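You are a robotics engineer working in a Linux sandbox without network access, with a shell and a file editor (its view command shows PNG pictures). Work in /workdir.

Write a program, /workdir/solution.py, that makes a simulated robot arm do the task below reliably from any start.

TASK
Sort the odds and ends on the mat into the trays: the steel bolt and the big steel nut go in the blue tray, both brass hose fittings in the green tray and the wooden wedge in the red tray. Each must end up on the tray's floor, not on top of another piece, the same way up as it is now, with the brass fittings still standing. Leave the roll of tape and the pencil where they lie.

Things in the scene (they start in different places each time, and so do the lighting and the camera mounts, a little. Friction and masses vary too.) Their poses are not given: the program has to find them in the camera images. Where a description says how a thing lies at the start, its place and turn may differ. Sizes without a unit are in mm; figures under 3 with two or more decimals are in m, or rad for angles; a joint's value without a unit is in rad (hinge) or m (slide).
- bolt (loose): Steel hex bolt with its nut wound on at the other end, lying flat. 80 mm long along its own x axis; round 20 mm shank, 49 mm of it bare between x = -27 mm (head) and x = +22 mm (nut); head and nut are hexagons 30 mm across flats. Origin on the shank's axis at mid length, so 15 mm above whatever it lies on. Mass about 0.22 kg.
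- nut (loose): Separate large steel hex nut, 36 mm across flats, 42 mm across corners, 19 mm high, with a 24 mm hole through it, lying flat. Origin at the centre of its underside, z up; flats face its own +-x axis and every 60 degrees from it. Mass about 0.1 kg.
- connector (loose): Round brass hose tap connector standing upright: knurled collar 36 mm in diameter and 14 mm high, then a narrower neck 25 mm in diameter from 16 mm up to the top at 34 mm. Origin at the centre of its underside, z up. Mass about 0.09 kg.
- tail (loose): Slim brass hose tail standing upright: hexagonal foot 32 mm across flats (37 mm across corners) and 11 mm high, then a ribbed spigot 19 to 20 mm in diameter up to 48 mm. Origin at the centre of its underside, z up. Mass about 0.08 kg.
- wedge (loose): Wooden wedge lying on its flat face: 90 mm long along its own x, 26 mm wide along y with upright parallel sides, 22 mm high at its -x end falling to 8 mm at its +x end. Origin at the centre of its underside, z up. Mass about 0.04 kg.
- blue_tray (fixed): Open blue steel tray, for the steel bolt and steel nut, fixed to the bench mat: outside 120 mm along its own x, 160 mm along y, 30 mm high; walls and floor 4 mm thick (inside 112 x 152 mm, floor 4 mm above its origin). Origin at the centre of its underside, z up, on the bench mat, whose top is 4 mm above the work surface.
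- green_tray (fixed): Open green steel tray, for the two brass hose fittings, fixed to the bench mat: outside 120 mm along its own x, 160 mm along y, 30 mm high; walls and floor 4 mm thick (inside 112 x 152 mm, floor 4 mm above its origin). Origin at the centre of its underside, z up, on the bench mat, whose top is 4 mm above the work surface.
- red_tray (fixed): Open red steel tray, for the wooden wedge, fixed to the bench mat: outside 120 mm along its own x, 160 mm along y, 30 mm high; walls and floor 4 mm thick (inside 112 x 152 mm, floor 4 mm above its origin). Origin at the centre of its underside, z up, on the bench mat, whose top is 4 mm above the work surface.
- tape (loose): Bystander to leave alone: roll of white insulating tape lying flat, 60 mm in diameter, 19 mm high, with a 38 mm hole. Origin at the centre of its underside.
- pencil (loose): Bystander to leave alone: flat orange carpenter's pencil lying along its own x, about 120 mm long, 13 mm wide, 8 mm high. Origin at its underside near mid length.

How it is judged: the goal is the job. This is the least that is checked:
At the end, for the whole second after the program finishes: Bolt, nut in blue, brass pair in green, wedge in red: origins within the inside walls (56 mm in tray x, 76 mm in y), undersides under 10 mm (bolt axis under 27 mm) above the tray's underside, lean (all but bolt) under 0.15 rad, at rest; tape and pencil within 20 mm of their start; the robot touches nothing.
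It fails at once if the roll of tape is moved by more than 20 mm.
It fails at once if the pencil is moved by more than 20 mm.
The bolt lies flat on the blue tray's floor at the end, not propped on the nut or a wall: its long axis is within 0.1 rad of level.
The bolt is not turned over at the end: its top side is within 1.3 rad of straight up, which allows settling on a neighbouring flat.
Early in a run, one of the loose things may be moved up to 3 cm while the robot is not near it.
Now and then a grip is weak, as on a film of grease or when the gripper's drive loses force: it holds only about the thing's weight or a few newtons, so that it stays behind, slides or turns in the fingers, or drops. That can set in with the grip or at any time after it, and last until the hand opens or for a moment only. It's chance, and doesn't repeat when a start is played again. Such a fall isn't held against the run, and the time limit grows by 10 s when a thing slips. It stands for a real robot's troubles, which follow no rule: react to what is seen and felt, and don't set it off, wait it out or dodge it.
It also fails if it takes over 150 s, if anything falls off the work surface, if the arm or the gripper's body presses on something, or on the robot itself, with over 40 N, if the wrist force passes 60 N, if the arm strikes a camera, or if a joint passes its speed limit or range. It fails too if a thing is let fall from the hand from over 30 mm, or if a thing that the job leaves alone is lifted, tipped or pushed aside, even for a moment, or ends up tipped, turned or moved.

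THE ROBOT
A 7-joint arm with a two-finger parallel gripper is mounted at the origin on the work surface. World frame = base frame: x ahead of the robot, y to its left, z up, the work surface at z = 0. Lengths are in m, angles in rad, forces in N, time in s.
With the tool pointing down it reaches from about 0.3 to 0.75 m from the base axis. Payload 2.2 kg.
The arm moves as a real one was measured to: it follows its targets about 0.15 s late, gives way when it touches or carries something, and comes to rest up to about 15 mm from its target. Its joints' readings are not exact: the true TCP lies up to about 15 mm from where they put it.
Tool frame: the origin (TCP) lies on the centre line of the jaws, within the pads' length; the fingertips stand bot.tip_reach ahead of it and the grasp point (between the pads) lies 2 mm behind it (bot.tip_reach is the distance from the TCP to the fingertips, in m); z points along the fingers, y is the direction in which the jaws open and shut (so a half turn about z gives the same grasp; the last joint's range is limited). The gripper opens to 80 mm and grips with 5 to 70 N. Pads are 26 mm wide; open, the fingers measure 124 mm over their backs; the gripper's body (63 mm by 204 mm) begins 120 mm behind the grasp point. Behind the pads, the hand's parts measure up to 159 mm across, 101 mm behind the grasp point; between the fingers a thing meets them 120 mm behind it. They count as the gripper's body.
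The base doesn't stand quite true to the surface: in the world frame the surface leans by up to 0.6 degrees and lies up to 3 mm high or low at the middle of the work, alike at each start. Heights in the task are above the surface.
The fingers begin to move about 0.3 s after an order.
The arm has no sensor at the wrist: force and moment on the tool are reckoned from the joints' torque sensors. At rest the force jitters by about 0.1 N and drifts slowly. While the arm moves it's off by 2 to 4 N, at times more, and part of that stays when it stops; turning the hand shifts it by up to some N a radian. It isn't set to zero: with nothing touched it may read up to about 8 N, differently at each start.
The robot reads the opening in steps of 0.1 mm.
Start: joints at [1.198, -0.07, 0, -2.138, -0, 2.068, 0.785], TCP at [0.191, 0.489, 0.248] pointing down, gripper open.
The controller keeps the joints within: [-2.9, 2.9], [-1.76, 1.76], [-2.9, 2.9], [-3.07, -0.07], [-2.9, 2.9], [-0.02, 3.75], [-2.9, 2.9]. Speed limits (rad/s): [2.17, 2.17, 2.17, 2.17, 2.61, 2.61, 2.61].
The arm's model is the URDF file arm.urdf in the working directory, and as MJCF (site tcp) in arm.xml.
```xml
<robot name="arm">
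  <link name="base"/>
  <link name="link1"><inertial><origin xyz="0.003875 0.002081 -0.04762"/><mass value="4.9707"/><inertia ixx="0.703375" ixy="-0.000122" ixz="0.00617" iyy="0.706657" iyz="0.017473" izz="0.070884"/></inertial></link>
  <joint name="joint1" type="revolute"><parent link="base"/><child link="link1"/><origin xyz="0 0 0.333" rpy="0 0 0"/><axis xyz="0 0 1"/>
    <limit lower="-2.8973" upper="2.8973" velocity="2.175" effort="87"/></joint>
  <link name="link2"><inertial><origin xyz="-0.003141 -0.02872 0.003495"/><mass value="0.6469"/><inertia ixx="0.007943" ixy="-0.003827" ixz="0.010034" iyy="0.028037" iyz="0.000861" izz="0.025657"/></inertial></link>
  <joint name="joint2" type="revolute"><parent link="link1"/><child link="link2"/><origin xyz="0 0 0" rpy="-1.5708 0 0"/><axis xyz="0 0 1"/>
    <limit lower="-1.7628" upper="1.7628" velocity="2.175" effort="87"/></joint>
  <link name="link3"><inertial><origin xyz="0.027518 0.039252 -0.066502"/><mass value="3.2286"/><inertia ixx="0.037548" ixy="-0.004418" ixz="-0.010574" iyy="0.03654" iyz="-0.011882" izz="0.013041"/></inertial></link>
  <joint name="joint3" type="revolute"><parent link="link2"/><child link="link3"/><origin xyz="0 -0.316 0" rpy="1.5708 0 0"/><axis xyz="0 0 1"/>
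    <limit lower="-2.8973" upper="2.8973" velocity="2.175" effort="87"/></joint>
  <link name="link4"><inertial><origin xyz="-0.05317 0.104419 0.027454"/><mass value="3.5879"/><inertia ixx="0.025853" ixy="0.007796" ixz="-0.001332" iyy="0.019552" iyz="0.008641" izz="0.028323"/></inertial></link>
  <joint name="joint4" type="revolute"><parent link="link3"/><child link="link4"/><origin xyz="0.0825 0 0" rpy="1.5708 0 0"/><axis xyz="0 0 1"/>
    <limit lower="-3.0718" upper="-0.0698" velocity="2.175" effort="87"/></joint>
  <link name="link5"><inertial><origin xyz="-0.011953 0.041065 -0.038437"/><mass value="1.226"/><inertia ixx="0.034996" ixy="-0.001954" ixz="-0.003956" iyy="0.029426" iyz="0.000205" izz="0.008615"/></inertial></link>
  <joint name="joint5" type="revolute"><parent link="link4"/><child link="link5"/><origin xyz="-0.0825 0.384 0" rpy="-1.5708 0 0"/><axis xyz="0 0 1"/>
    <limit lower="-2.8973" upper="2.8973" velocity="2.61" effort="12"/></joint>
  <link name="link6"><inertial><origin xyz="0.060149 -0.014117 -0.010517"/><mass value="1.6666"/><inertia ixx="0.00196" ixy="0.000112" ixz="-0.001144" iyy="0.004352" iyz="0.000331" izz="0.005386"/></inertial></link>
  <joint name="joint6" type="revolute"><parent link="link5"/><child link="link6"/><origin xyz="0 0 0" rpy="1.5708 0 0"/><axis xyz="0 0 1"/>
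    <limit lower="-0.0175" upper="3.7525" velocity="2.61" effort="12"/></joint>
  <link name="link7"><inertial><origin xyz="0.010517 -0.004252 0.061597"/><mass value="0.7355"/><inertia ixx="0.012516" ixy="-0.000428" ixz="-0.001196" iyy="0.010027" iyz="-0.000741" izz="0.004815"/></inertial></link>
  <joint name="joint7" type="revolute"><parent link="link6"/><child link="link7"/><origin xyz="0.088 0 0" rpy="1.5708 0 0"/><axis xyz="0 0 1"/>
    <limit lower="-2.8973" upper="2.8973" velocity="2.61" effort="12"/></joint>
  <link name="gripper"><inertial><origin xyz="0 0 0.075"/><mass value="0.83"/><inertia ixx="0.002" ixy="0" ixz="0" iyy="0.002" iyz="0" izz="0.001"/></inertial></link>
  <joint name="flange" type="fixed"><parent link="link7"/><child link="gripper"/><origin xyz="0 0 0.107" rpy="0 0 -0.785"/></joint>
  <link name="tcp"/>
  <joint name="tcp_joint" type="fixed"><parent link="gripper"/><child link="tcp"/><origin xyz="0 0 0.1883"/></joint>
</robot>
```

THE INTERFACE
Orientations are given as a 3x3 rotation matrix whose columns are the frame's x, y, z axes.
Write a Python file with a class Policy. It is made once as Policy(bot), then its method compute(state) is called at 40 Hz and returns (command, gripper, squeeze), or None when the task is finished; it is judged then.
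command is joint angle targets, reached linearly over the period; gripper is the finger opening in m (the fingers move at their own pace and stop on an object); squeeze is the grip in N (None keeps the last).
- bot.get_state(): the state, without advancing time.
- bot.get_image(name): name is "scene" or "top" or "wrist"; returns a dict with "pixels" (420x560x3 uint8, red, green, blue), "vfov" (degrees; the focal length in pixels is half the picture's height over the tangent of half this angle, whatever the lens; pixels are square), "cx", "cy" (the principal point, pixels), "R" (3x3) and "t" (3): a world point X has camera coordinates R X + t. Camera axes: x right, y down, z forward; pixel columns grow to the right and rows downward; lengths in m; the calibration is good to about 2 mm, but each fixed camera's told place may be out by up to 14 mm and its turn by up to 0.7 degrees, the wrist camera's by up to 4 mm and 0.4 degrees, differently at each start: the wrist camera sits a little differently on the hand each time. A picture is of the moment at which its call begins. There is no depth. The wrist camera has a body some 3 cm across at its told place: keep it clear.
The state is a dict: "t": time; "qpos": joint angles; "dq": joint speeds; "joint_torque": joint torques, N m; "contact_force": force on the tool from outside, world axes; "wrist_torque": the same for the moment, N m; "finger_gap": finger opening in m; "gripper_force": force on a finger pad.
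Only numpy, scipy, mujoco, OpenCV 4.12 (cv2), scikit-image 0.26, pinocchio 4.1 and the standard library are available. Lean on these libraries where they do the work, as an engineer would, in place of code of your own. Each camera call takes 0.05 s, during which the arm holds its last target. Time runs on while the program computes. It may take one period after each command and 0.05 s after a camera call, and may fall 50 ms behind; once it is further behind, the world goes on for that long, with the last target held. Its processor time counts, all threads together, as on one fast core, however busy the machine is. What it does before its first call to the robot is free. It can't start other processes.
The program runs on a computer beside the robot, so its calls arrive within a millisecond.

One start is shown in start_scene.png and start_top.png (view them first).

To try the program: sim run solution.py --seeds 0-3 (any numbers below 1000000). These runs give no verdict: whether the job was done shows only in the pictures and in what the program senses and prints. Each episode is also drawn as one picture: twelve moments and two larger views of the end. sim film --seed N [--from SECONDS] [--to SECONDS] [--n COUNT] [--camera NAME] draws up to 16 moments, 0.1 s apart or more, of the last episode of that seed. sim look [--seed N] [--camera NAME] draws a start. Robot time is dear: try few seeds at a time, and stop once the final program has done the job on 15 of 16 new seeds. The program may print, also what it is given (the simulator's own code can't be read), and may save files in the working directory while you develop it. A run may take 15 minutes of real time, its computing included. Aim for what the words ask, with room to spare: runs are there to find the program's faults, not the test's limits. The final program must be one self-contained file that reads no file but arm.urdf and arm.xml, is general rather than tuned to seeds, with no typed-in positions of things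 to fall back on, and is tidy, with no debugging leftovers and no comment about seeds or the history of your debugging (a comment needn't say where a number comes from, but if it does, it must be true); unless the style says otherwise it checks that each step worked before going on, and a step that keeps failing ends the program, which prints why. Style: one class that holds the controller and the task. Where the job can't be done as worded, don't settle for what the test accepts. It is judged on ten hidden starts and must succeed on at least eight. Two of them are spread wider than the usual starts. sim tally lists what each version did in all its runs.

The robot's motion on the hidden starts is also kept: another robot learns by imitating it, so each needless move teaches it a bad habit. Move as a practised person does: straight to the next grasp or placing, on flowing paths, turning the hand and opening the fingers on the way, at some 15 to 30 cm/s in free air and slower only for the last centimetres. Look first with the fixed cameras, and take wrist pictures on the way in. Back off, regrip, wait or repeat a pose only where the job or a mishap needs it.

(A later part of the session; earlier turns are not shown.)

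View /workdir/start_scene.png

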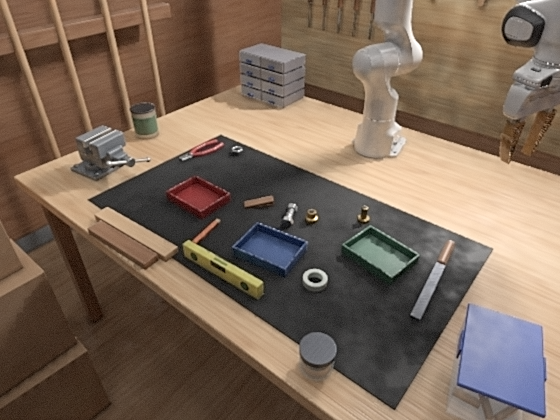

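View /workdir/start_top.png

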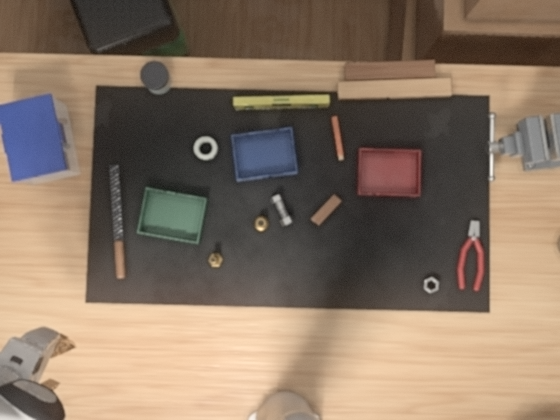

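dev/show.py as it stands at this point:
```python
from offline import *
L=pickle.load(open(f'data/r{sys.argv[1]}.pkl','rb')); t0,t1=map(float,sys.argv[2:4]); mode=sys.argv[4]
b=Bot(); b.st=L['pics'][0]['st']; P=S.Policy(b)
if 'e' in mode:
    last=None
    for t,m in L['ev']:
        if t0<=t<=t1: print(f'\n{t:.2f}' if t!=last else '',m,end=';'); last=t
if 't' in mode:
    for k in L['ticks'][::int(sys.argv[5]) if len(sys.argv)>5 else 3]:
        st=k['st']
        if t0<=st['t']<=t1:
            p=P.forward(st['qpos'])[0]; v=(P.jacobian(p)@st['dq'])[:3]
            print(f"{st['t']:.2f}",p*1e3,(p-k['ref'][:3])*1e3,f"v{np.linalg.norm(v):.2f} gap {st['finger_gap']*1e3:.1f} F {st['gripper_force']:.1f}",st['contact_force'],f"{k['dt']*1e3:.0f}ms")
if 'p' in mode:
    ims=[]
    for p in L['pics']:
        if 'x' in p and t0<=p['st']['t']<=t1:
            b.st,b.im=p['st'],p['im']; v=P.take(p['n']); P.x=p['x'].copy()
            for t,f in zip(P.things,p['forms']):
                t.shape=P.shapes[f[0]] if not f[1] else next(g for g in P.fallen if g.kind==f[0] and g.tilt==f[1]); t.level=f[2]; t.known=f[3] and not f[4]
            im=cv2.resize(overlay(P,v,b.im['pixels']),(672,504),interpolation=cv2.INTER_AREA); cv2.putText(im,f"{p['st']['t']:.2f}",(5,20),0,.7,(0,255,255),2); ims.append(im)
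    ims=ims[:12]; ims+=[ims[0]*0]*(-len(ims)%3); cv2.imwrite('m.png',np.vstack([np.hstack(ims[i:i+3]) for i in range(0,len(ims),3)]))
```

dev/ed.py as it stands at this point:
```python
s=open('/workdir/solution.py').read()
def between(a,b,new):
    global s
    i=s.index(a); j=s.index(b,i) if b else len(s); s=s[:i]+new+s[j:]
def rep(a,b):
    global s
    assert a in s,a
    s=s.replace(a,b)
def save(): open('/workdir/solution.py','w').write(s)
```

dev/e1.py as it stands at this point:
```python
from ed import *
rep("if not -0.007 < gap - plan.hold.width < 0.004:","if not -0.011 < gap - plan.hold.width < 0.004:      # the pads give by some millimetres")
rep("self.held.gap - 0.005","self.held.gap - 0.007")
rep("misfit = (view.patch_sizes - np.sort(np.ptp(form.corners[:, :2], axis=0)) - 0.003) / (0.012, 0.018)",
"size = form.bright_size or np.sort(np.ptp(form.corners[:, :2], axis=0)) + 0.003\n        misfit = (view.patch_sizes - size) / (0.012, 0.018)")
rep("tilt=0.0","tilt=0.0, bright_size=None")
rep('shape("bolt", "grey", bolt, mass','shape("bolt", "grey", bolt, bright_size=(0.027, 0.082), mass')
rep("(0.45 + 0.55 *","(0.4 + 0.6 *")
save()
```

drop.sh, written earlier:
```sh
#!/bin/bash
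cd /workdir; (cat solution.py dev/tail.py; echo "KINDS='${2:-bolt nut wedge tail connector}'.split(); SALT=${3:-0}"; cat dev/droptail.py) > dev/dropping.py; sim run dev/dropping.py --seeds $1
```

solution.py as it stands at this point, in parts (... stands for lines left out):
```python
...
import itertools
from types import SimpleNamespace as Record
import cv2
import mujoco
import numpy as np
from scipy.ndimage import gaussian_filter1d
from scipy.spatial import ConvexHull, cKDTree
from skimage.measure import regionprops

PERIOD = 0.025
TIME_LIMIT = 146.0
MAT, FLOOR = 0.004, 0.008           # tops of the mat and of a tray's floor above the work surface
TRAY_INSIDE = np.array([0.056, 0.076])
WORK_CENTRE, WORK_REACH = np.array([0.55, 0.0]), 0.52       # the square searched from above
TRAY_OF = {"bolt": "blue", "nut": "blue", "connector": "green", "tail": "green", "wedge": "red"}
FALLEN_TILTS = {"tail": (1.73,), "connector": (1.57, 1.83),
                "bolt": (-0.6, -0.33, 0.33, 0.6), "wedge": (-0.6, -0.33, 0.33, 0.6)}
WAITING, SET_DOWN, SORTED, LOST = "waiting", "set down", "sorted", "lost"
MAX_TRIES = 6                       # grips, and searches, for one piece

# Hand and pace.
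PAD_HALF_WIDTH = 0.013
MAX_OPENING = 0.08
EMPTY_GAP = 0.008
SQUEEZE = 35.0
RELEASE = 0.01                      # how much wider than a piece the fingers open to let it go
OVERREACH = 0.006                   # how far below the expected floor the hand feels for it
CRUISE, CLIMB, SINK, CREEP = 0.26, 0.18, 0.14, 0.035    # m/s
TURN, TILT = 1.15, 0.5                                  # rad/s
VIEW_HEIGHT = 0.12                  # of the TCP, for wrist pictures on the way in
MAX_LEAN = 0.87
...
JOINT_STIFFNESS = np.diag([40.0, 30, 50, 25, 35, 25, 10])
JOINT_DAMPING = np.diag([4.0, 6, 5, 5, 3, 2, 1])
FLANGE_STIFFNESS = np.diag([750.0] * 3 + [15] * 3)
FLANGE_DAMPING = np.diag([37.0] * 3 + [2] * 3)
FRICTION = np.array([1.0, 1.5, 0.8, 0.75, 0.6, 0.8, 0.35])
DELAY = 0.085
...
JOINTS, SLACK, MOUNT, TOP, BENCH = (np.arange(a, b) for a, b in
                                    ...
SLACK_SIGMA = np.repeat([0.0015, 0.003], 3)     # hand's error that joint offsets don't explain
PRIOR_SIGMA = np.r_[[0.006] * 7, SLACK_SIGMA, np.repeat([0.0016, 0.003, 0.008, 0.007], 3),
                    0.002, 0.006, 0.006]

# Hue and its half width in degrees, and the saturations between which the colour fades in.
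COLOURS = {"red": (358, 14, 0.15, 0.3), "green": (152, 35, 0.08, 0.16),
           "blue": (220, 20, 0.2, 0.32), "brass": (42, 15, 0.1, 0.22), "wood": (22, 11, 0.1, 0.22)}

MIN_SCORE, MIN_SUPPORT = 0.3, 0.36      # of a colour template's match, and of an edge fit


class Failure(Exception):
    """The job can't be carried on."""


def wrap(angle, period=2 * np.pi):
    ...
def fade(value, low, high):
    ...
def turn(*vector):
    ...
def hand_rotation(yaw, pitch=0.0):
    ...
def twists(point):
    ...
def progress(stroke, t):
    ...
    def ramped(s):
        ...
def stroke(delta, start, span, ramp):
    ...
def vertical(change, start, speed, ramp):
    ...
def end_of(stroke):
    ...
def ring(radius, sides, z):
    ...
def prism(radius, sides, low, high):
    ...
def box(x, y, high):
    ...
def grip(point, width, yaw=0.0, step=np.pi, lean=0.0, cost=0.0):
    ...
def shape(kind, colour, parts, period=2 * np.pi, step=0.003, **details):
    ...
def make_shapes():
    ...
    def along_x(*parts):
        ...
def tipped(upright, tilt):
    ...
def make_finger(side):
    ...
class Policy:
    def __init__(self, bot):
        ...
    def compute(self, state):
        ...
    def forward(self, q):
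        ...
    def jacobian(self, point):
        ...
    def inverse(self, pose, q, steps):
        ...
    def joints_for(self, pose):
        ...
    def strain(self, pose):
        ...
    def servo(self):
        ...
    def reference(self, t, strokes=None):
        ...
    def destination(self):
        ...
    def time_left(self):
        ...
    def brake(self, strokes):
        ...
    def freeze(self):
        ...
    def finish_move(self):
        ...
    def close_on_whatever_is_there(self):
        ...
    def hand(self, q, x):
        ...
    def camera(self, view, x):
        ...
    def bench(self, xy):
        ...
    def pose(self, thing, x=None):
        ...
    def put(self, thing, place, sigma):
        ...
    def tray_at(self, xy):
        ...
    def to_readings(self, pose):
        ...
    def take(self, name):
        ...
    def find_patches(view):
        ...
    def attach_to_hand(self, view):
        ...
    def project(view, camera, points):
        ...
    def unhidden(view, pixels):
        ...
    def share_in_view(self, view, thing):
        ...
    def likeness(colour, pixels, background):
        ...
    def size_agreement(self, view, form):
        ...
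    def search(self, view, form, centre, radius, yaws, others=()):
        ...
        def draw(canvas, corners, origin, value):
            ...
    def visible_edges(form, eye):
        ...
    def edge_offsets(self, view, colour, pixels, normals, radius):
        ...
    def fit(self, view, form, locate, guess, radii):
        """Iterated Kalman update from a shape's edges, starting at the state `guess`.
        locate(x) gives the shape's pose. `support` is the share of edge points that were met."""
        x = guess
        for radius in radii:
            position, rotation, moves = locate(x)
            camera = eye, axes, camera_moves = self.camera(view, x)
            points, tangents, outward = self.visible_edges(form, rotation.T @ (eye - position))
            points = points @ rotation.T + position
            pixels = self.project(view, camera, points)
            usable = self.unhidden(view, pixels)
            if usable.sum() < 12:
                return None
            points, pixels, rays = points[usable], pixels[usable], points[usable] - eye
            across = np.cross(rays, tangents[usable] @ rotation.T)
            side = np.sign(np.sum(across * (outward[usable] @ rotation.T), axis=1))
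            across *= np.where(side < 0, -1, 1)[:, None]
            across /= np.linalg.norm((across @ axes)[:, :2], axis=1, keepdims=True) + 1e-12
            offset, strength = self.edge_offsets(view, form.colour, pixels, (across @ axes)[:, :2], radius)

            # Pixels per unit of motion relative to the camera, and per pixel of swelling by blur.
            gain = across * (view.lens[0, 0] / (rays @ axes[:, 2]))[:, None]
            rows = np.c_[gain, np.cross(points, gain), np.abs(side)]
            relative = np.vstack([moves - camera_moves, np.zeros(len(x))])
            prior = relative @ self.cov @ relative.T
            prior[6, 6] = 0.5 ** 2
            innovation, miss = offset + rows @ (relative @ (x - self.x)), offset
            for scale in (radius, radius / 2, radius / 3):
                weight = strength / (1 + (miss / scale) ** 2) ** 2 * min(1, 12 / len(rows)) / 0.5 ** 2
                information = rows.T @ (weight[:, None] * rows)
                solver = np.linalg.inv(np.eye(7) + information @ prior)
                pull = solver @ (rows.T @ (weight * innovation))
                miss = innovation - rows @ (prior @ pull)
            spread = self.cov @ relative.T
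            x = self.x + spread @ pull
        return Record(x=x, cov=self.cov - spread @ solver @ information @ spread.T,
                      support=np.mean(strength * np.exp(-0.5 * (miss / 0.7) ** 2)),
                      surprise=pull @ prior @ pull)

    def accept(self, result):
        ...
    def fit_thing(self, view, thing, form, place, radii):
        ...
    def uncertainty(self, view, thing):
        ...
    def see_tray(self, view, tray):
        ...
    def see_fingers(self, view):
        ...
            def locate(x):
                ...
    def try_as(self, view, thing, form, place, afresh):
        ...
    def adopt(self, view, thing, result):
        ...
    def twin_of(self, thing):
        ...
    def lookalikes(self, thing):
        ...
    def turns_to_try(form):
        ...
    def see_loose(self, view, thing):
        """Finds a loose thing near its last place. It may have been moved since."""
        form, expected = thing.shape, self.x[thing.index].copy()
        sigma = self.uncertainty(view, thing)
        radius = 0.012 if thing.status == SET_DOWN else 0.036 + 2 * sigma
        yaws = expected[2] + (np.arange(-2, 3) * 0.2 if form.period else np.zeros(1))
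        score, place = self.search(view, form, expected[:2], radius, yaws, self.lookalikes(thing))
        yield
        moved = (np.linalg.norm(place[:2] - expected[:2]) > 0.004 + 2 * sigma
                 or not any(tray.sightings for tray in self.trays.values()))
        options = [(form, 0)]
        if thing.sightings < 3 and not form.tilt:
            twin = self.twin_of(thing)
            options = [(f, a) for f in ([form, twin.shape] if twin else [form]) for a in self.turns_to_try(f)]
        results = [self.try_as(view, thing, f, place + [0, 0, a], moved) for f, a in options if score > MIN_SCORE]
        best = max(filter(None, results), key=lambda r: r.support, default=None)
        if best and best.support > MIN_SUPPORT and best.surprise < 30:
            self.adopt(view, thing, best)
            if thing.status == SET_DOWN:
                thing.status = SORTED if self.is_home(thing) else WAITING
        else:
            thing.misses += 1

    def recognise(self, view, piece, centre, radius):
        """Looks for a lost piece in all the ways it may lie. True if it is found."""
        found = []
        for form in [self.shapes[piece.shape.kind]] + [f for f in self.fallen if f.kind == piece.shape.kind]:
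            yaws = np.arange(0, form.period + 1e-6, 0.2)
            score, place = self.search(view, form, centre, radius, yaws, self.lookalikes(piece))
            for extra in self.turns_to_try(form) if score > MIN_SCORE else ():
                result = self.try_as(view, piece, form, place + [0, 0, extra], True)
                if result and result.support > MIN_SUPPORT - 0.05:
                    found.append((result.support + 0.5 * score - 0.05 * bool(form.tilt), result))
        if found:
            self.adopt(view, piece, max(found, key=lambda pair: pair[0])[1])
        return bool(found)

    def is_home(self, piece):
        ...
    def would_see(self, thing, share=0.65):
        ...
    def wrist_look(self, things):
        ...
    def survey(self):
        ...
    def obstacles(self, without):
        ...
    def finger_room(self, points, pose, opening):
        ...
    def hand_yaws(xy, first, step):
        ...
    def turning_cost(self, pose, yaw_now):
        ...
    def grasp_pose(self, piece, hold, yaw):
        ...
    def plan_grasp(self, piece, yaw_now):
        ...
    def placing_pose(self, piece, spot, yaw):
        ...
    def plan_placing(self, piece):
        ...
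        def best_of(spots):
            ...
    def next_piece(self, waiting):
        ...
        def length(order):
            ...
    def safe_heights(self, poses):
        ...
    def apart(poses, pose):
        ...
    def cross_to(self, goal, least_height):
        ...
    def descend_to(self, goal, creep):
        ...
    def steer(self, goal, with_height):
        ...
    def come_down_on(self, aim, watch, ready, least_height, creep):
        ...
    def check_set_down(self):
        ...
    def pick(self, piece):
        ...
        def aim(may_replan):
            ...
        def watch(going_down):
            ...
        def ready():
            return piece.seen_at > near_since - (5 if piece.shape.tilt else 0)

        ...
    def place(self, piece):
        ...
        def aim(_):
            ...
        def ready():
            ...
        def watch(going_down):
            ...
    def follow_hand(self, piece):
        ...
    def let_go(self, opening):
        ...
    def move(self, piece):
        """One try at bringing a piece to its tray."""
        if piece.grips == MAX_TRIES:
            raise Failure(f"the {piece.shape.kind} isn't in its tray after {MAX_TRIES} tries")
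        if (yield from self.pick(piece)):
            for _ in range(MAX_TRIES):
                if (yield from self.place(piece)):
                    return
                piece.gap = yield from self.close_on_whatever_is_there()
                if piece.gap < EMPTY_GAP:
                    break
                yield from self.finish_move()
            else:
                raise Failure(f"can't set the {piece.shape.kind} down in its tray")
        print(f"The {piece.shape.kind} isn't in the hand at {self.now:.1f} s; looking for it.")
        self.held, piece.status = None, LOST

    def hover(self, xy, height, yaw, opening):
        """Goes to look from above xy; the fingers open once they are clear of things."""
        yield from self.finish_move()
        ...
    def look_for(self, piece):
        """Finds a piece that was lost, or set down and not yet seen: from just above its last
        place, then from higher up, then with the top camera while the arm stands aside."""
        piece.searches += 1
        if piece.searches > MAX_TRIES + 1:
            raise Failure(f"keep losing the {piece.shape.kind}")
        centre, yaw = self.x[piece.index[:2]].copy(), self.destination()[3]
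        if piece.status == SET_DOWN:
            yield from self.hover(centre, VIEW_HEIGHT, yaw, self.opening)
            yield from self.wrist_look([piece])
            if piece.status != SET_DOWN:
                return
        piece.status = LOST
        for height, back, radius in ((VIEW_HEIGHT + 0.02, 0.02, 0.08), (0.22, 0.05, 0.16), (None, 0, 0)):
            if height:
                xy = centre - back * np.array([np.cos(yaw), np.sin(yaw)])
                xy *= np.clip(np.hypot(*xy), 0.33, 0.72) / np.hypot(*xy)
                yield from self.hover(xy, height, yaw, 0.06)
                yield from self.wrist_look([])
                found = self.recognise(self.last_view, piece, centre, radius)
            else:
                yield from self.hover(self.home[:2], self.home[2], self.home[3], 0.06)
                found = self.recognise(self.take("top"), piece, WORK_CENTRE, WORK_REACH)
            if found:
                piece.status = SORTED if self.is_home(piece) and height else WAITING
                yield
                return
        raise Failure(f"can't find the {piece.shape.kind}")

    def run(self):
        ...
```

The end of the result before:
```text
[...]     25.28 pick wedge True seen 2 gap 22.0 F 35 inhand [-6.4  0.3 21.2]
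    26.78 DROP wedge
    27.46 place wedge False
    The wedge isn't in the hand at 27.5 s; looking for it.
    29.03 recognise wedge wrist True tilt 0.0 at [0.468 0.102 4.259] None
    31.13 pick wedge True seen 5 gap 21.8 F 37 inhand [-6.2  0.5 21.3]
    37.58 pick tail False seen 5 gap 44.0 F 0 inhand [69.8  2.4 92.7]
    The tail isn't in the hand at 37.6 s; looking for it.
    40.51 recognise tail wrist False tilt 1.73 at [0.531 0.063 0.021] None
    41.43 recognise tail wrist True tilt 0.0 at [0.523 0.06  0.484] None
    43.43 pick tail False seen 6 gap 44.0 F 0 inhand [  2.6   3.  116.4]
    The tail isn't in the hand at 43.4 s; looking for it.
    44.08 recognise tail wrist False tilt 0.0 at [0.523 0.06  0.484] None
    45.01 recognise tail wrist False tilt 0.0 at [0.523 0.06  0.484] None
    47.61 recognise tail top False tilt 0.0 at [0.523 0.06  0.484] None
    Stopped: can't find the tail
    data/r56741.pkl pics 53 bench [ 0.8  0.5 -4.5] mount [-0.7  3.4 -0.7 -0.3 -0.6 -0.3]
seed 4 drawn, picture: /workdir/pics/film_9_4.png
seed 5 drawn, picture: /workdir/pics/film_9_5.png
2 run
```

```bash
cd /workdir; python dev/show.py 56741 33 48 e | cut -c1-420; python dev/show.py 56741 34 38 t 6;  python dev/show.py 56741 34 48 p; cp m.png m2.png;  python dev/show.py 28203 16 26 e | cut -c1-300; python dev/show.py 28203 35.3 35.9 t 2
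```

View /workdir/m2.png

View /workdir/pics/film_9_4.png

```text

33.31   touch 6.7 above goal;
33.71 place wedge True;
34.58 fit red 0.71/1; search wedge 0.94;
34.66 fit wedge 0.61/0;
34.68 steer [  1.  -1. -91.  -0.   0.];
35.46 fit blue 0.66/5; fit green 0.72/1; fit red 0.59/0; search tail1.73 0.40;
35.53 fit tail1.73 0.35/0;
35.56 steer [  0.  -0. -90.   3.   0.];
35.71 fit blue 0.59/1; fit green 0.67/1; fit red 0.71/0; search tail1.73 0.52;
35.78 fit tail1.73 0.24/0; search nut 0.10;
35.83 steer [ -0.  -0. -90.   3.   0.];
35.96 fit blue 0.56/1; fit green 0.65/1; search tail1.73 0.48;
36.03 fit tail1.73 0.22/2; search nut 0.18;
36.08 steer [ -0.  -0. -90.   1.   0.];
36.21 fit green 0.75/0; search tail1.73 0.52;
36.28 fit tail1.73 0.24/3; search nut 0.11;
36.33 steer [ -0.  -0. -90.   0.   0.];
36.46 fit green 0.75/0; search tail1.73 0.67;
36.53 fit tail1.73 0.31/0; search nut 0.15;
36.58 steer [ -0.  -0. -91.  -0.   0.];
36.71 fit green 0.74/0; search tail1.73 0.69;
36.78 fit tail1.73 0.27/0; search nut 0.16;
36.83 steer [ -0.  -0. -91.  -0.   0.];
36.96 fit green 0.71/0; search tail1.73 0.69;
37.03 fit tail1.73 0.31/0; search nut 0.17;
37.08 steer [ -0.  -0. -91.  -0.   0.];
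37.21 fit green 0.74/0; search tail1.73 0.69;
37.28 fit tail1.73 0.28/0; search nut 0.17;
37.33 steer [ -0.  -0. -91.  -1.   0.];
37.46 fit green 0.76/0; search tail1.73 0.69;
37.53 fit tail1.73 0.35/0; search nut 0.16;
37.58 steer [ -0.  -0. -91.  -1.   0.]; pick tail False seen 5 gap 44.0 F 0 inhand [69.8  2.4 92.7];
40.51 fit green 0.75/0; fit red 0.66/0; search tail 0.63; fit tail 0.22/0; fit tail 0.19/0; fit tail 0.17/0; search tail1.73 0.74; fit tail1.73 0.30/0; fit tail1.73 0.21/0; recognise tail wrist False tilt 1.73 at [0.531 0.063 0.021] None;
41.43 fit blue 0.65/0; fit green 0.76/0; fit red 0.67/0; search tail 0.61; fit tail 0.32/0; fit tail 0.33/1; fit tail 0.24/0; search tail1.73 0.70; fit tail1.73 0.27/0; fit tail1.73 0.18/0; recognise tail wrist True tilt 0.0 at [0.523 0.06  0.484] None;
41.83 fit blue 0.72/0; fit green 0.77/0; fit red 0.65/0; search tail 0.62;
41.91 fit tail 0.24/0; search nut 0.46;
41.93 fit nut 0.42/0; fit nut 0.27/1; fit nut 0.27/0;
41.96 steer [ -0.  -0. -82.  -0.  -0.];
42.08 fit green 0.80/0; fit red 0.64/0; search tail 0.62;
42.16 fit tail 0.20/0;
42.18 steer [  0.   0. -81.   0.  -0.];
42.33 fit green 0.82/0; fit red 0.55/0; search tail 0.61;
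42.41 fit tail 0.18/0;
42.43 steer [  0.   0. -82.   1.  -0.];
42.58 fit green 0.82/0; fit red 0.62/0; search tail 0.58;
42.66 fit tail 0.16/1;
42.68 steer [  0.   0. -82.   1.  -0.];
42.83 fit green 0.78/0; fit red 0.57/0; search tail 0.59;
42.91 fit tail 0.12/0;
42.93 steer [  0.   0. -82.   1.  -0.];
43.08 fit green 0.78/0; fit red 0.57/0; search tail 0.58;
43.16 fit tail 0.17/1;
43.18 steer [  0.   0. -82.   1.  -0.];
43.33 fit green 0.78/0; fit red 0.56/0; search tail 0.57;
43.41 fit tail 0.17/1;
43.43 steer [  0.   0. -82.   1.  -0.]; pick tail False seen 6 gap 44.0 F 0 inhand [  2.6   3.  116.4];
44.08 fit green 0.71/0; fit red 0.59/0; search tail 0.61; fit tail 0.19/0; fit tail 0.20/0; fit tail 0.21/1; search tail1.73 0.73; fit tail1.73 0.27/0; fit tail1.73 0.17/0; recognise tail wrist False tilt 0.0 at [0.523 0.06  0.484] None;
45.01 fit blue 0.71/0; fit green 0.75/0; fit red 0.66/0; search tail 0.65; fit tail 0.25/0; fit tail 0.26/1; fit tail 0.26/0; search tail1.73 0.70; fit tail1.73 0.24/0; fit tail1.73 0.24/0; recognise tail wrist False tilt 0.0 at [0.523 0.06  0.484] None;
47.61 search tail 0.27; search tail1.73 0.52; fit tail1.73 0.17/0; fit tail1.73 0.23/1; recognise tail top False tilt 0.0 at [0.523 0.06  0.484] None;
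34.11 [609.1 323.8  68.2] [0.9 0.1 1.6] v0.19 gap 36.0 F 0.0 [ 1.9 -1.2 -0.6] 0ms
34.26 [606.6 312.8  95.2] [0.7 0.  1.5] v0.20 gap 36.0 F 0.0 [ 1.8 -1.1 -0.5] 0ms
34.41 [602.6 296.  116.8] [ 0.3 -0.3 -0.7] v0.15 gap 36.0 F 0.0 [ 1.9 -1.8 -0.3] 1ms
34.56 [598.4 279.  122.8] [-0.3 -0.4 -2. ] v0.12 gap 42.6 F 0.0 [ 2.6 -1.3 -1. ] 1ms
34.76 [593.3 256.2 124.8] [-0.5 -0.5 -0.1] v0.11 gap 43.9 F 0.0 [ 2.5 -0.4 -1.2] 0ms
34.91 [589.5 240.  124.4] [-0.9  0.4 -0.4] v0.11 gap 44.0 F 0.0 [ 3.5 -0.7 -0.6] 0ms
35.06 [586.6 223.  123.8] [-0.8  0.9 -1. ] v0.12 gap 44.0 F 0.0 [ 3.4 -0.2 -1.3] 1ms
35.21 [583.7 205.3 124.2] [-0.1  0.2 -0.7] v0.12 gap 44.0 F 0.0 [ 4.6 -1.1 -2.5] 1ms
35.36 [580.7 186.9 124.7] [ 0.6 -1.2 -0.1] v0.12 gap 44.0 F 0.0 [ 4.6 -0.8 -2.3] 1ms
35.56 [576.3 161.9 124.9] [ 1.  -3.5  0. ] v0.13 gap 44.0 F 0.0 [ 5.1 -1.2 -1.6] 6ms
35.71 [573.3 144.4 124.6] [ 1.6 -4.  -0.2] v0.12 gap 44.0 F 0.0 [ 5.8 -0.5 -2.2] 19ms
35.91 [568.3 122.  124.6] [ 1.5 -3.7 -0.2] v0.11 gap 44.0 F 0.0 [ 6.9 -1.  -3.7] 1ms
36.11 [562.9 100.  124.6] [ 1.1 -3.1 -0.3] v0.11 gap 44.0 F 0.0 [ 8.8 -0.8 -3.4] 1ms
36.31 [557.5  78.  124.7] [ 0.6 -2.3 -0.1] v0.12 gap 44.0 F 0.0 [ 8.7 -1.5 -3.1] 1ms
36.46 [554.9  65.5 124.8] [ 1.  -0.8 -0.1] v0.06 gap 44.0 F 0.0 [ 9.  -3.  -4.1] 13ms
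36.66 [553.4  58.9 125.1] [ 1.2 -0.2  0.2] v0.01 gap 44.0 F 0.0 [ 9.2 -3.2 -5.3] 0ms
36.86 [553.4  58.4 125. ] [ 1.4 -0.4  0.2] v0.00 gap 44.0 F 0.0 [ 9.  -3.3 -4.9] 1ms
37.06 [553.4  58.4 125. ] [ 1.4 -0.4  0.2] v0.00 gap 44.0 F 0.0 [ 8.9 -3.2 -4.8] 0ms
37.21 [553.4  58.4 125. ] [ 1.4 -0.4  0.2] v0.00 gap 44.0 F 0.0 [ 8.9 -3.3 -4.7] 14ms
37.41 [553.1  58.5 124.8] [ 1.1 -0.4 -0.1] v0.00 gap 44.0 F 0.0 [ 8.8 -3.4 -4.7] 1ms
37.61 [552.9  58.4 124.8] [ 0.9 -0.5 -0.1] v0.00 gap 44.0 F 0.0 [ 8.9 -3.6 -4.6] 0ms
37.76 [553.   58.5 125.9] [ 1.  -0.3 -0.2] v0.03 gap 44.0 F 0.0 [ 9.2 -3.7 -5.8] 1ms
37.91 [551.3  58.6 138.6] [ 0.  -0.3 -0.2] v0.10 gap 44.8 F 0.0 [ 8.8 -3.9 -4. ] 0ms

16.02 DROP connector;
16.67   touch 17.6 above goal;
17.22 place connector True;
17.74 fit green 0.93/0; search connector 0.37;
17.82 fit connector 0.27/0;
17.84 steer [  0.   0. -95.   0.  -0.];
17.97 fit green 0.81/0; search connector 0.40;
18.04 fit connector 0.22/0;
18.07 steer [  0.   0. -94.   0.  -0.];
18.19 fit blue 0.84/0; fit green 0.96/0; search nut 0.81;
18.27 fit nut 0.54/2; fit nut 0.50/4; fit nut 0.30/2;
18.29 steer [  1.   3. -94. 119.  -0.];
18.59 fit blue 0.81/0; fit green 0.75/0; search nut 0.80;
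18.67 fit nut 0.51/0; fit nut 0.40/2; fit nut 0.35/2;
18.69 steer [ -0.  -0. -94. -14.  -0.];
18.99 fit blue 0.68/0; search nut 0.85;
19.07 fit nut 0.56/0; fit nut 0.37/3; fit nut 0.41/3; search wedge 0.79;
19.09 fit wedge 0.68/0;
19.12 steer [-1. -0. -0.  0. -0.];
20.39 pick nut True seen 3 gap 32.6 F 35 inhand [-0.5  1.1 22.2];   placing room 17 spot (0, -0.036) cost 0.7;
20.84 fit blue 0.63/0;
20.92 steer [  0.   0. -50.   0.   0.];
21.02 DROP nut;
21.69 place nut False;
23.02 fit blue 0.93/1; fit green 0.62/0; search nut 0.86; fit nut 0.52/0; fit nut 0.60/1; fit nut 0.41/1; recognise nut wrist True tilt 0.0 at [0.572 0.088 0.087] blue;
24.67 fit green 0.67/0; search connector 0.38;
24.74 fit connector 0.22/0;
25.39 fit green 0.86/0; search connector 0.74; fit connector 0.57/1; search connector1.57 0.60; fit connector1.57 0.20/0; fit connector1.57 0.21/0; search connector1.83 0.61; fit connector1.83 0.18/0; fit connector1.83 0.18/0; recognise connector wrist True tilt 0.0 at [ 0.611  0.313 -0.045] green;
35.30 [ 459.4 -188.7   31.7] [-0.4 -0.1  1.5] v0.00 gap 21.6 F 0.0 [ 3.8 -1.6 -1.2] 0ms
35.35 [ 459.3 -188.7   31.7] [-0.4 -0.1  1.5] v0.00 gap 16.8 F 18.4 [ 4.  -1.5 -1.1] 0ms
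35.40 [ 459.4 -188.8   31.7] [-0.4 -0.2  1.5] v0.00 gap 15.2 F 35.0 [ 4.1 -1.2 -1.2] 0ms
35.45 [ 459.3 -188.8   31.7] [-0.4 -0.2  1.5] v0.00 gap 15.2 F 35.0 [ 3.9 -1.2 -1.1] 1ms
35.50 [ 459.3 -188.8   31.7] [-0.4 -0.2  1.5] v0.00 gap 16.1 F 21.2 [ 4.  -1.3 -1. ] 0ms
35.55 [ 459.4 -188.8   31.9] [-0.3 -0.2  1.6] v0.01 gap 17.1 F 14.1 [ 3.6 -1.4 -3.2] 0ms
35.60 [ 459.8 -189.    33.1] [ 0.1 -0.4  1.6] v0.04 gap 17.2 F 13.4 [ 3.6 -2.  -4.4] 0ms
35.65 [ 460.2 -189.1   36.1] [ 0.4 -0.5  1.7] v0.08 gap 17.2 F 13.3 [ 3.5 -2.  -4.8] 0ms
35.70 [ 460.5 -189.3   41.4] [ 0.8 -0.7  1.8] v0.14 gap 16.0 F 13.1 [ 2.7 -1.4 -0.4] 0ms
35.75 [ 461.8 -190.    50.1] [ 2.1 -1.4  3.3] v0.20 gap 8.2 F 0.4 [ 4.5 -1.5 -0.6] 1ms
35.80 [ 462.4 -190.    59.8] [ 2.6 -1.5  4.4] v0.19 gap 2.8 F 0.0 [ 3.5 -1.4 -0.5] 0ms
35.85 [ 462.6 -188.6   68.3] [ 2.3 -1.   4.3] v0.16 gap 1.0 F 0.0 [ 2.9 -2.3  0.7] 0ms
35.90 [ 463.  -185.8   74.3] [ 1.5 -0.2  3. ] v0.12 gap 0.5 F 0.0 [ 3.  -1.6  1.5] 1ms
```

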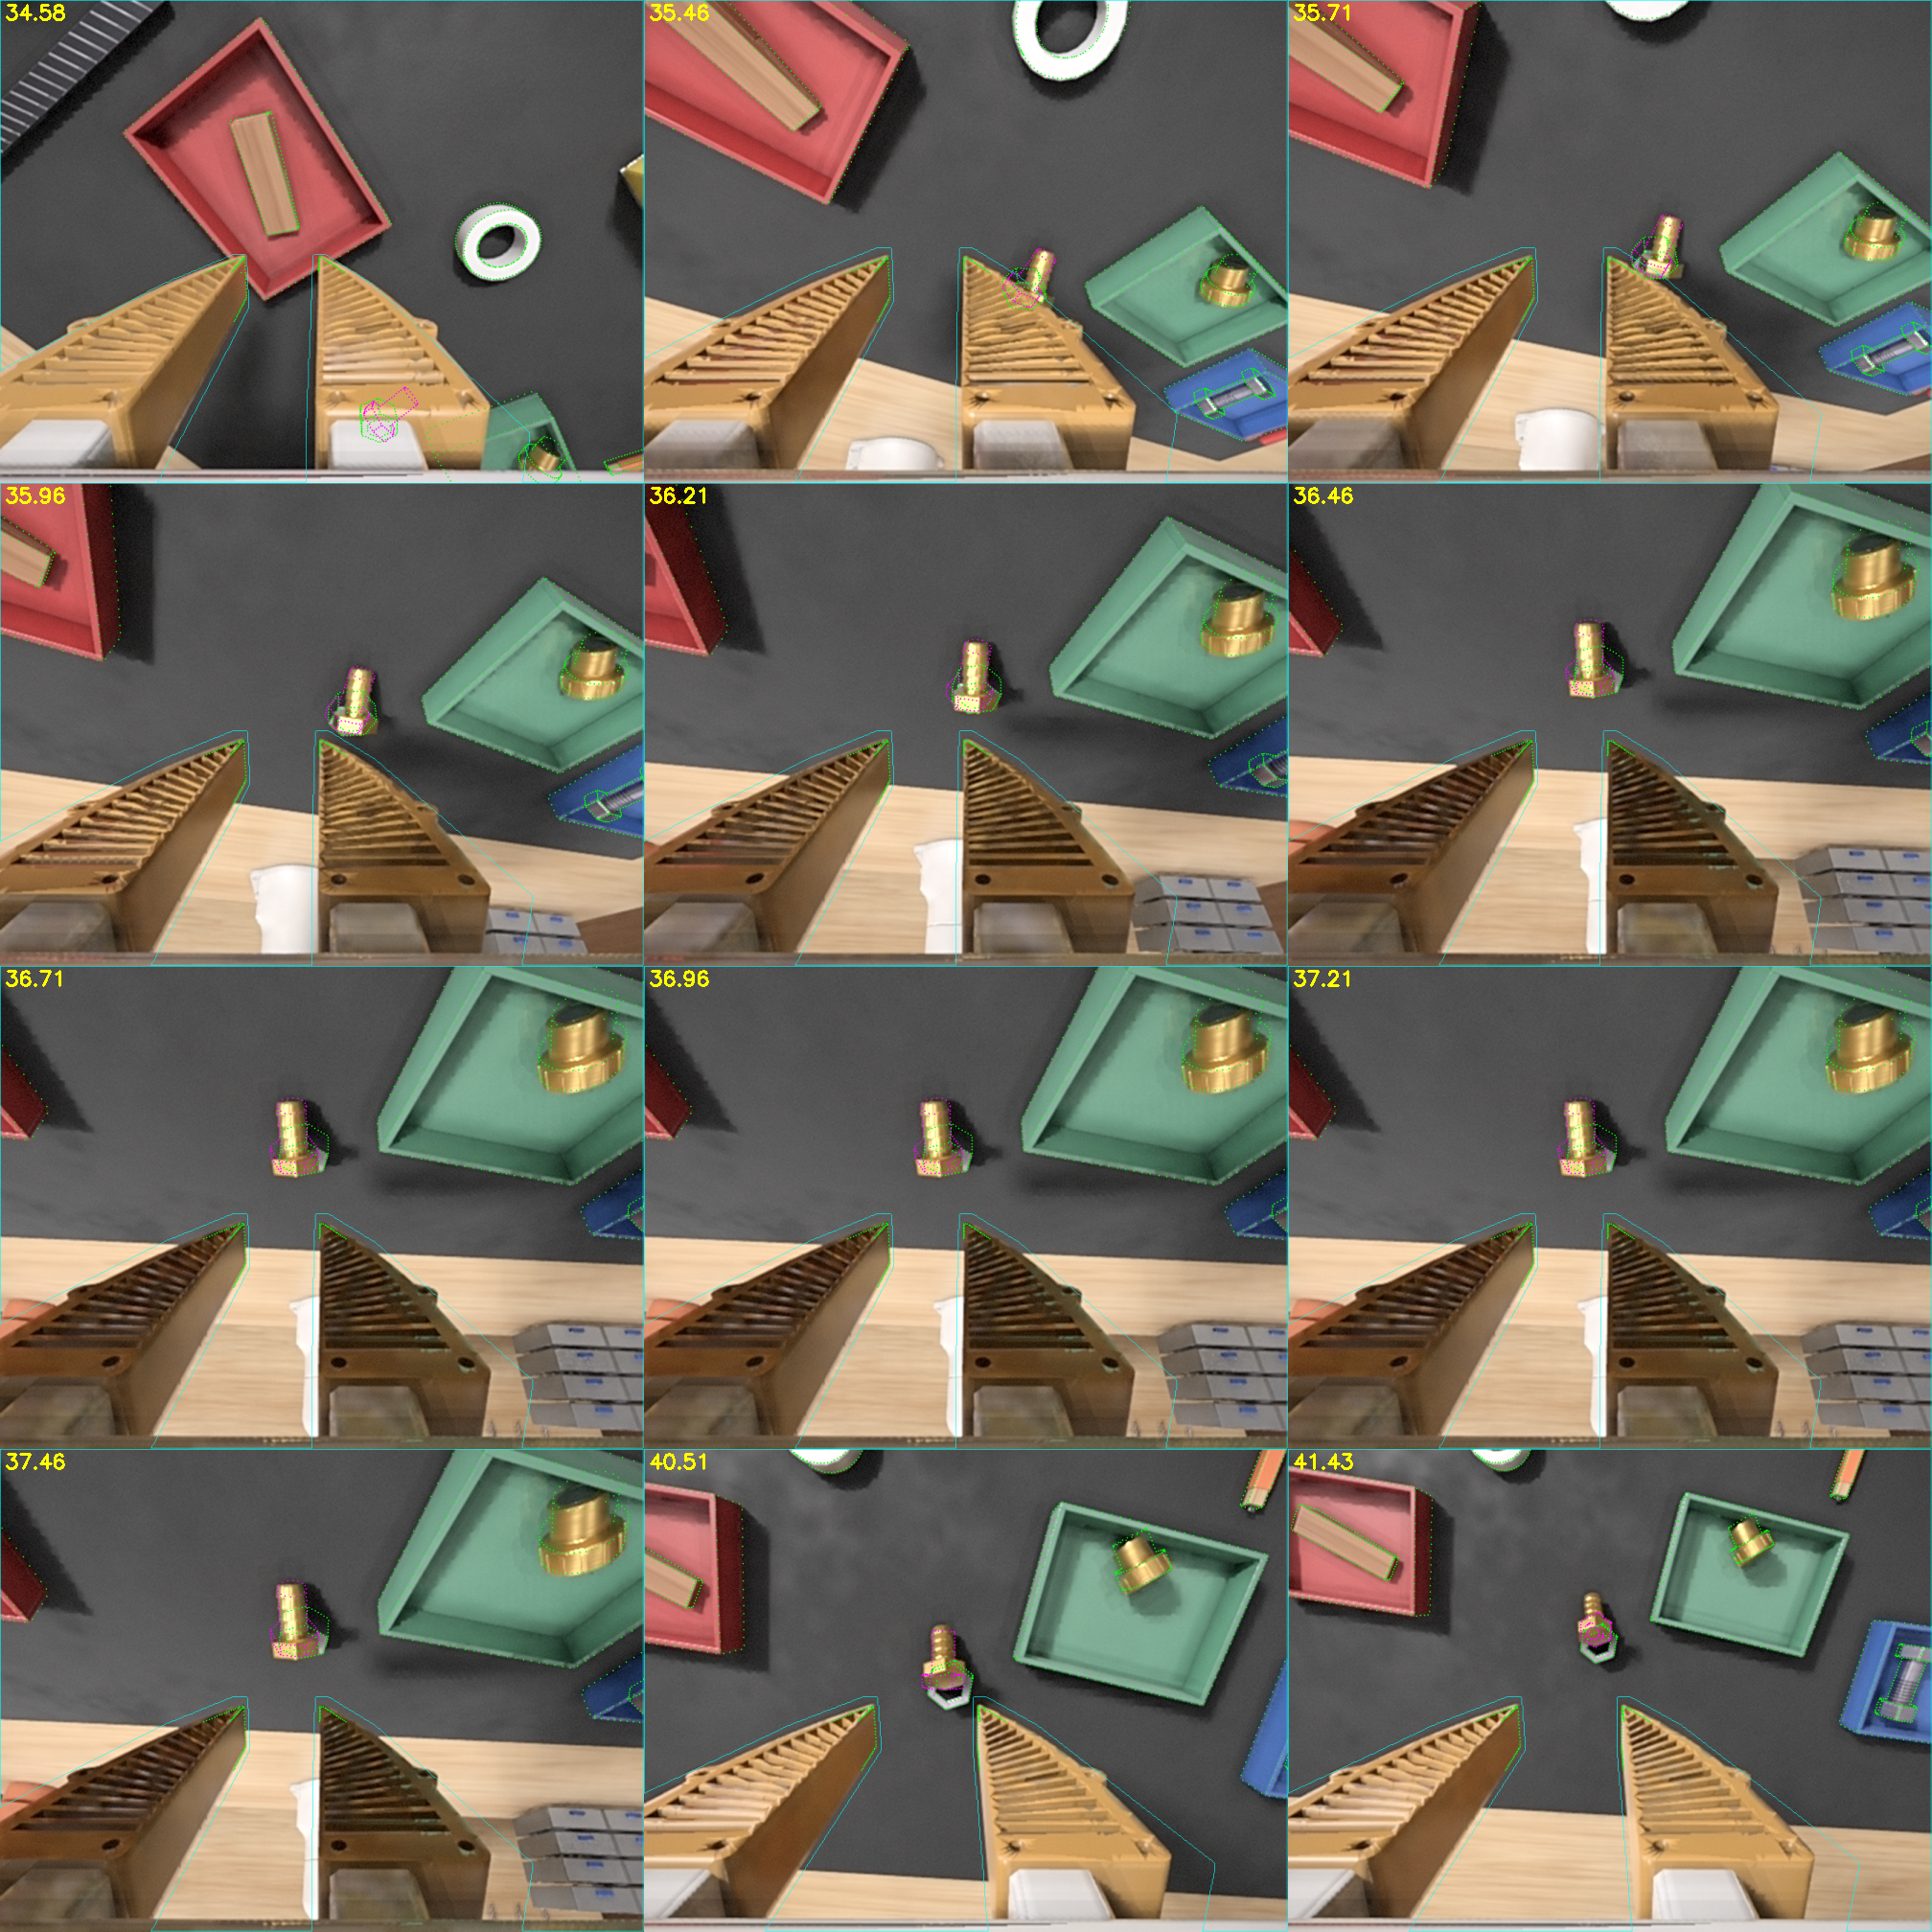

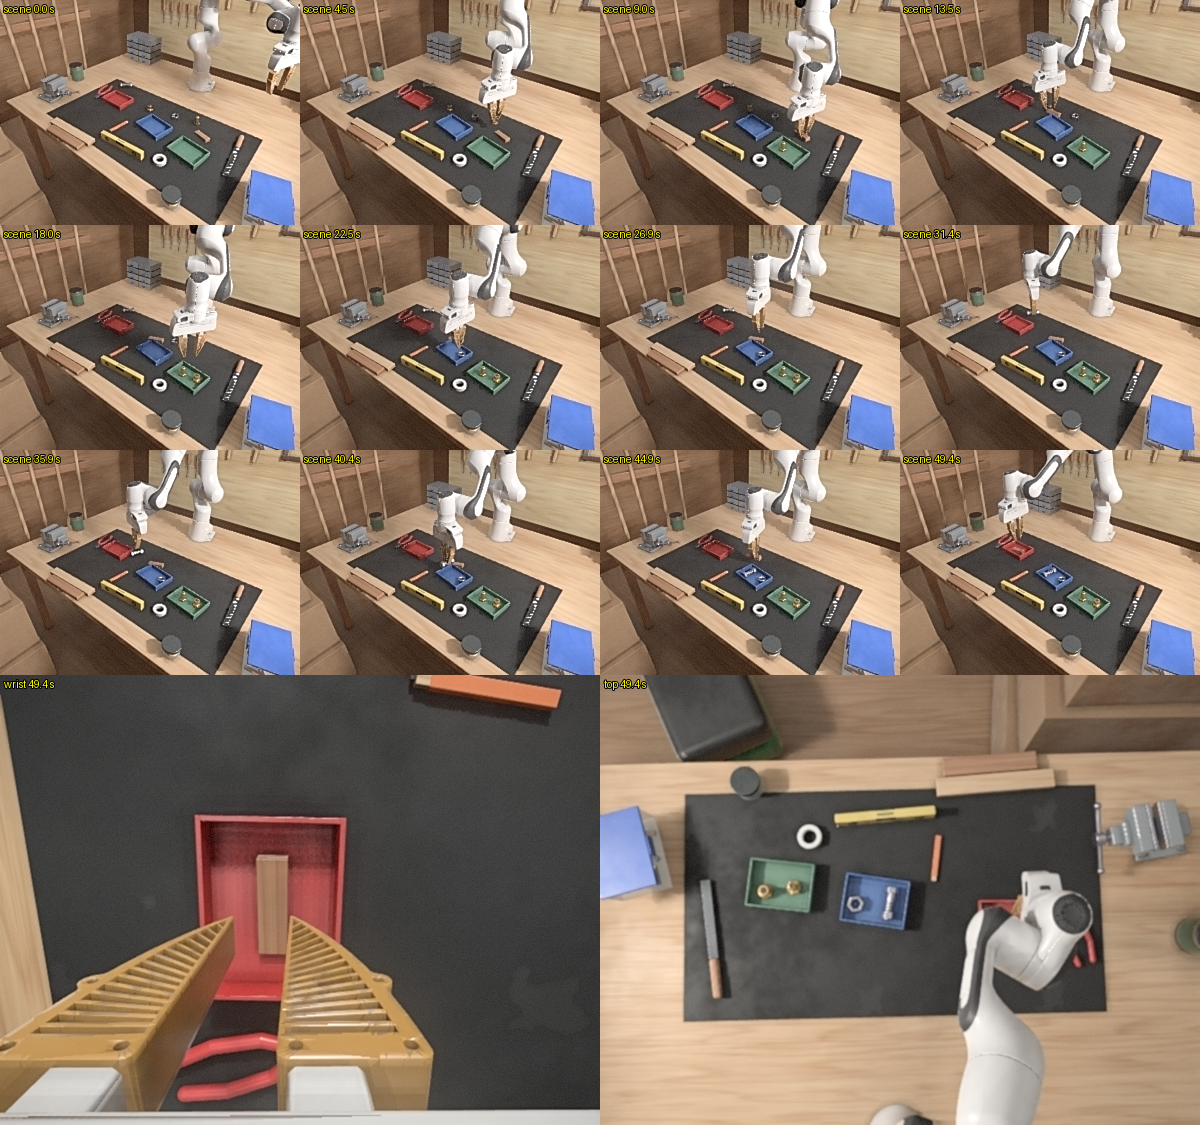

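```bash
cd /workdir; cat > dev/e1.py <<'E'
from ed import *
rep('''            prior[6, 6] = 0.5 ** 2
''','''            prior[6, 6] = 0.5 ** 2
            if form.tilt:       # a fallen piece's height, tilt and roll are only roughly known
                play = twists(position + [0, 0, form.height / 2]) * [0, 0, 0.003, 0.15, 0.15, 0]
                prior[:6, :6] += play @ play.T
''')
rep("innovation, miss = offset + rows @ (relative @ (x - self.x)), offset","innovation, miss = offset + rows @ (relative @ (x - self.x)), offset")
rep('"tail": (1.73,),','"tail": (1.4, 1.73, 2.05),')
rep("radius = 0.012 if thing.status == SET_DOWN else 0.036 + 2 * sigma","radius = 0.036 + 2 * sigma")
rep("if best and best.support > MIN_SUPPORT and","if best and best.support > MIN_SUPPORT[bool(form.tilt)] and")
rep("result.support > MIN_SUPPORT - 0.05:","result.support > MIN_SUPPORT[bool(form.tilt)]:")
rep("result.support + 0.5 * score - 0.05 * bool(form.tilt)","result.support + score - 0.05 * bool(form.tilt)")
rep("MIN_SCORE, MIN_SUPPORT = 0.3, 0.36      # of a colour template's match, and of an edge fit","MIN_SCORE = 0.3                     # of a colour template's match\nMIN_SUPPORT = (0.35, 0.22)          # of an edge fit, to an upright and to a fallen shape")
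rep("            return piece.seen_at > near_since - (5 if piece.shape.tilt else 0)\n","            return piece.seen_at > near_since or piece.shape.tilt and self.time_left() < 0\n")
rep("""        self.held, piece.status = None, LOST
""","""        self.held, piece.status = None, LOST
        for other in self.pieces:       # a falling piece may have knocked one that was in place
            if other.status == SORTED and np.linalg.norm(self.x[other.index[:2]] - self.x[piece.index[:2]]) < 0.12:
                other.status, other.misses = SET_DOWN, 0
""")
rep("""                piece.status = SORTED if self.is_home(piece) and height else WAITING
""","""                piece.status = SORTED if self.is_home(piece) and height else WAITING
                for other in self.check_set_down() if height else ():
                    yield from self.see_loose(self.last_view, other)
""")
save()
E
python dev/e1.py; dev/drop.sh 5-7 "tail connector"
```

```text
seed 5: ran (52.37 s, 0.32 s of it while the program computed)
  peaks (forces smoothed over 0.04 s; joint_speed as a share of its limit): {'wrist_N': 7.34, 'joint_speed': 0.43}
  printed:
    2.89 pick bolt True seen 3 gap 17.0 F 35 inhand [ 1.   1.  22.8]
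    9.69 pick connector True seen 2 gap 21.2 F 35 inhand [ 0.5  0.3 37.1]
    10.02 place connector False
    The connector isn't in the hand at 10.0 s; looking for it.
    11.32 recognise connector wrist True tilt 0.0 at [ 0.479 -0.178 -0.007] None
    13.44 pick connector True seen 5 gap 18.2 F 35 inhand [ 0.3  1.  37.3]
    13.44 DROP connector
    14.12 place connector False
    The connector isn't in the hand at 14.1 s; looking for it.
    15.62 recognise connector wrist True tilt 0.0 at [ 0.483 -0.176 -0.014] None
    17.74 pick connector True seen 8 gap 18.2 F 35 inhand [ 0.1  1.1 37.4]
    22.89 pick tail True seen 3 gap 14.5 F 35 inhand [ 0.3  0.7 34.8]
    23.24 DROP tail
    23.92 place tail False
    The tail isn't in the hand at 23.9 s; looking for it.
    25.24 recognise tail wrist True tilt 1.73 at [ 0.495 -0.013  4.654] None
    27.27 pick nut True seen 3 gap 32.6 F 35 inhand [ 0.6  0.1 22.4]
    33.07 pick wedge True seen 2 gap 22.1 F 35 inhand [-6.3  0.1 20.9]
    36.54   touch 9.9 above goal
    41.52 pick tail True seen 4 gap 10.1 F 35 inhand [-9.5  0.8 29.2]
    All five pieces were seen in their trays.
    data/r56741.pkl pics 37 bench [ 0.9  0.5 -5.4] mount [-0.4  3.8 -1.1  1.1 -1.4  1.3]
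seed 6: ran (58.9 s, 0.38 s of it while the program computed)
  peaks (forces smoothed over 0.04 s; joint_speed as a share of its limit): {'wrist_N': 14.91, 'joint_speed': 0.55}
  printed:
    3.15 pick connector True seen 3 gap 20.9 F 35 inhand [ 0.3  0.7 37.5]
    4.17 DROP connector
    4.95 place connector False
    The connector isn't in the hand at 5.0 s; looking for it.
    6.30 recognise connector wrist False tilt 0.0 at [ 0.641  0.147 -0.277] green
    7.22 recognise connector wrist True tilt 1.83 at [0.523 0.174 3.453] None
    9.85 pick connector True seen 7 gap 21.5 F 35 inhand [15.6  0.7 22.4]
    14.62 pick tail True seen 3 gap 16.0 F 35 inhand [ 0.3  0.5 34.8]
    15.28 DROP tail
    15.78   touch 33.4 above goal
    18.52 pick connector True seen 10 gap 21.5 F 35 inhand [15.1  1.  22.3]
    23.98 pick wedge True seen 2 gap 23.4 F 36 inhand [-5.2  1.1 21.5]
    30.27 pick connector True seen 13 gap 21.5 F 35 inhand [15.3  1.  22. ]
    35.77 pick nut True seen 3 gap 33.5 F 35 inhand [-0.4 -0.  22. ]
    42.35 pick connector True seen 16 gap 21.5 F 35 inhand [15.   1.1 22.5]
    48.38 pick bolt True seen 2 gap 17.0 F 35 inhand [ 0.   0.6 22.6]
    54.92 pick connector True seen 19 gap 21.5 F 35 inhand [-14.5  -1.4  22.6]
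    Stopped: the connector isn't in its tray after 6 tries
    data/r70717.pkl pics 49 bench [ 1.4 -0.3 -4.2] mount [-0.6 -0.1  1.1  3.   0.4  1.9]
seed 7: ran (65.61 s, 0.53 s of it while the program computed)
  peaks (forces smoothed over 0.04 s; joint_speed as a share of its limit): {'wrist_N': 6.91, 'joint_speed': 0.53}
  printed:
    2.83 pick bolt True seen 3 gap 17.0 F 35 inhand [ 0.7  1.3 22.7]
    3.16 place bolt False
    The bolt isn't in the hand at 3.2 s; looking for it.
    4.46 recognise bolt wrist True tilt 0.0 at [0.363 0.387 4.223] None
    6.68 pick bolt True seen 6 gap 15.2 F 35 inhand [ 0.4  1.3 22.5]
    13.38 pick tail True seen 2 gap 14.4 F 35 inhand [ 0.3  1.4 35. ]
    15.26 DROP tail
    15.83   touch 10.7 above goal
    18.88 pick nut True seen 2 gap 32.5 F 35 inhand [ 0.3 -0.4 22.2]
    25.73 pick wedge True seen 3 gap 22.0 F 35 inhand [-6.   1.7 21.2]
    26.08 place wedge False
    The wedge isn't in the hand at 26.1 s; looking for it.
    27.53 recognise wedge wrist True tilt 0.0 at [ 0.37  -0.4    2.832] None
    29.73 pick wedge True seen 6 gap 22.0 F 35 inhand [-5.5  0.3 21.4]
    35.86 pick connector True seen 3 gap 18.1 F 35 inhand [ 0.7  0.1 37.3]
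    36.28 DROP connector
    36.96 place connector False
    The connector isn't in the hand at 37.0 s; looking for it.
    39.28 recognise connector wrist True tilt 1.83 at [0.52  0.086 2.846] None
    41.66 pick connector True seen 7 gap 18.9 F 35 inhand [15.5  0.4 21.9]
    47.46 pick connector True seen 10 gap 18.7 F 35 inhand [15.3  0.9 22.5]
    52.21 pick connector True seen 13 gap 18.8 F 35 inhand [15.2  1.  22.5]
    56.93 pick connector True seen 16 gap 18.9 F 35 inhand [15.   1.2 22.5]
    61.66 pick connector True seen 19 gap 18.9 F 35 inhand [15.   1.3 22.3]
    Stopped: the connector isn't in its tray after 6 tries
    data/r19155.pkl pics 52 bench [ 1.5  0.2 -5.1] mount [ 1.7  0.2 -0.1  3.3 -1.2  0.9]
seed 5 drawn, picture: /workdir/pics/film_12_5.png
seed 6 drawn, picture: /workdir/pics/film_12_6.png
seed 7 drawn, picture: /workdir/pics/film_12_7.png
3 run
```

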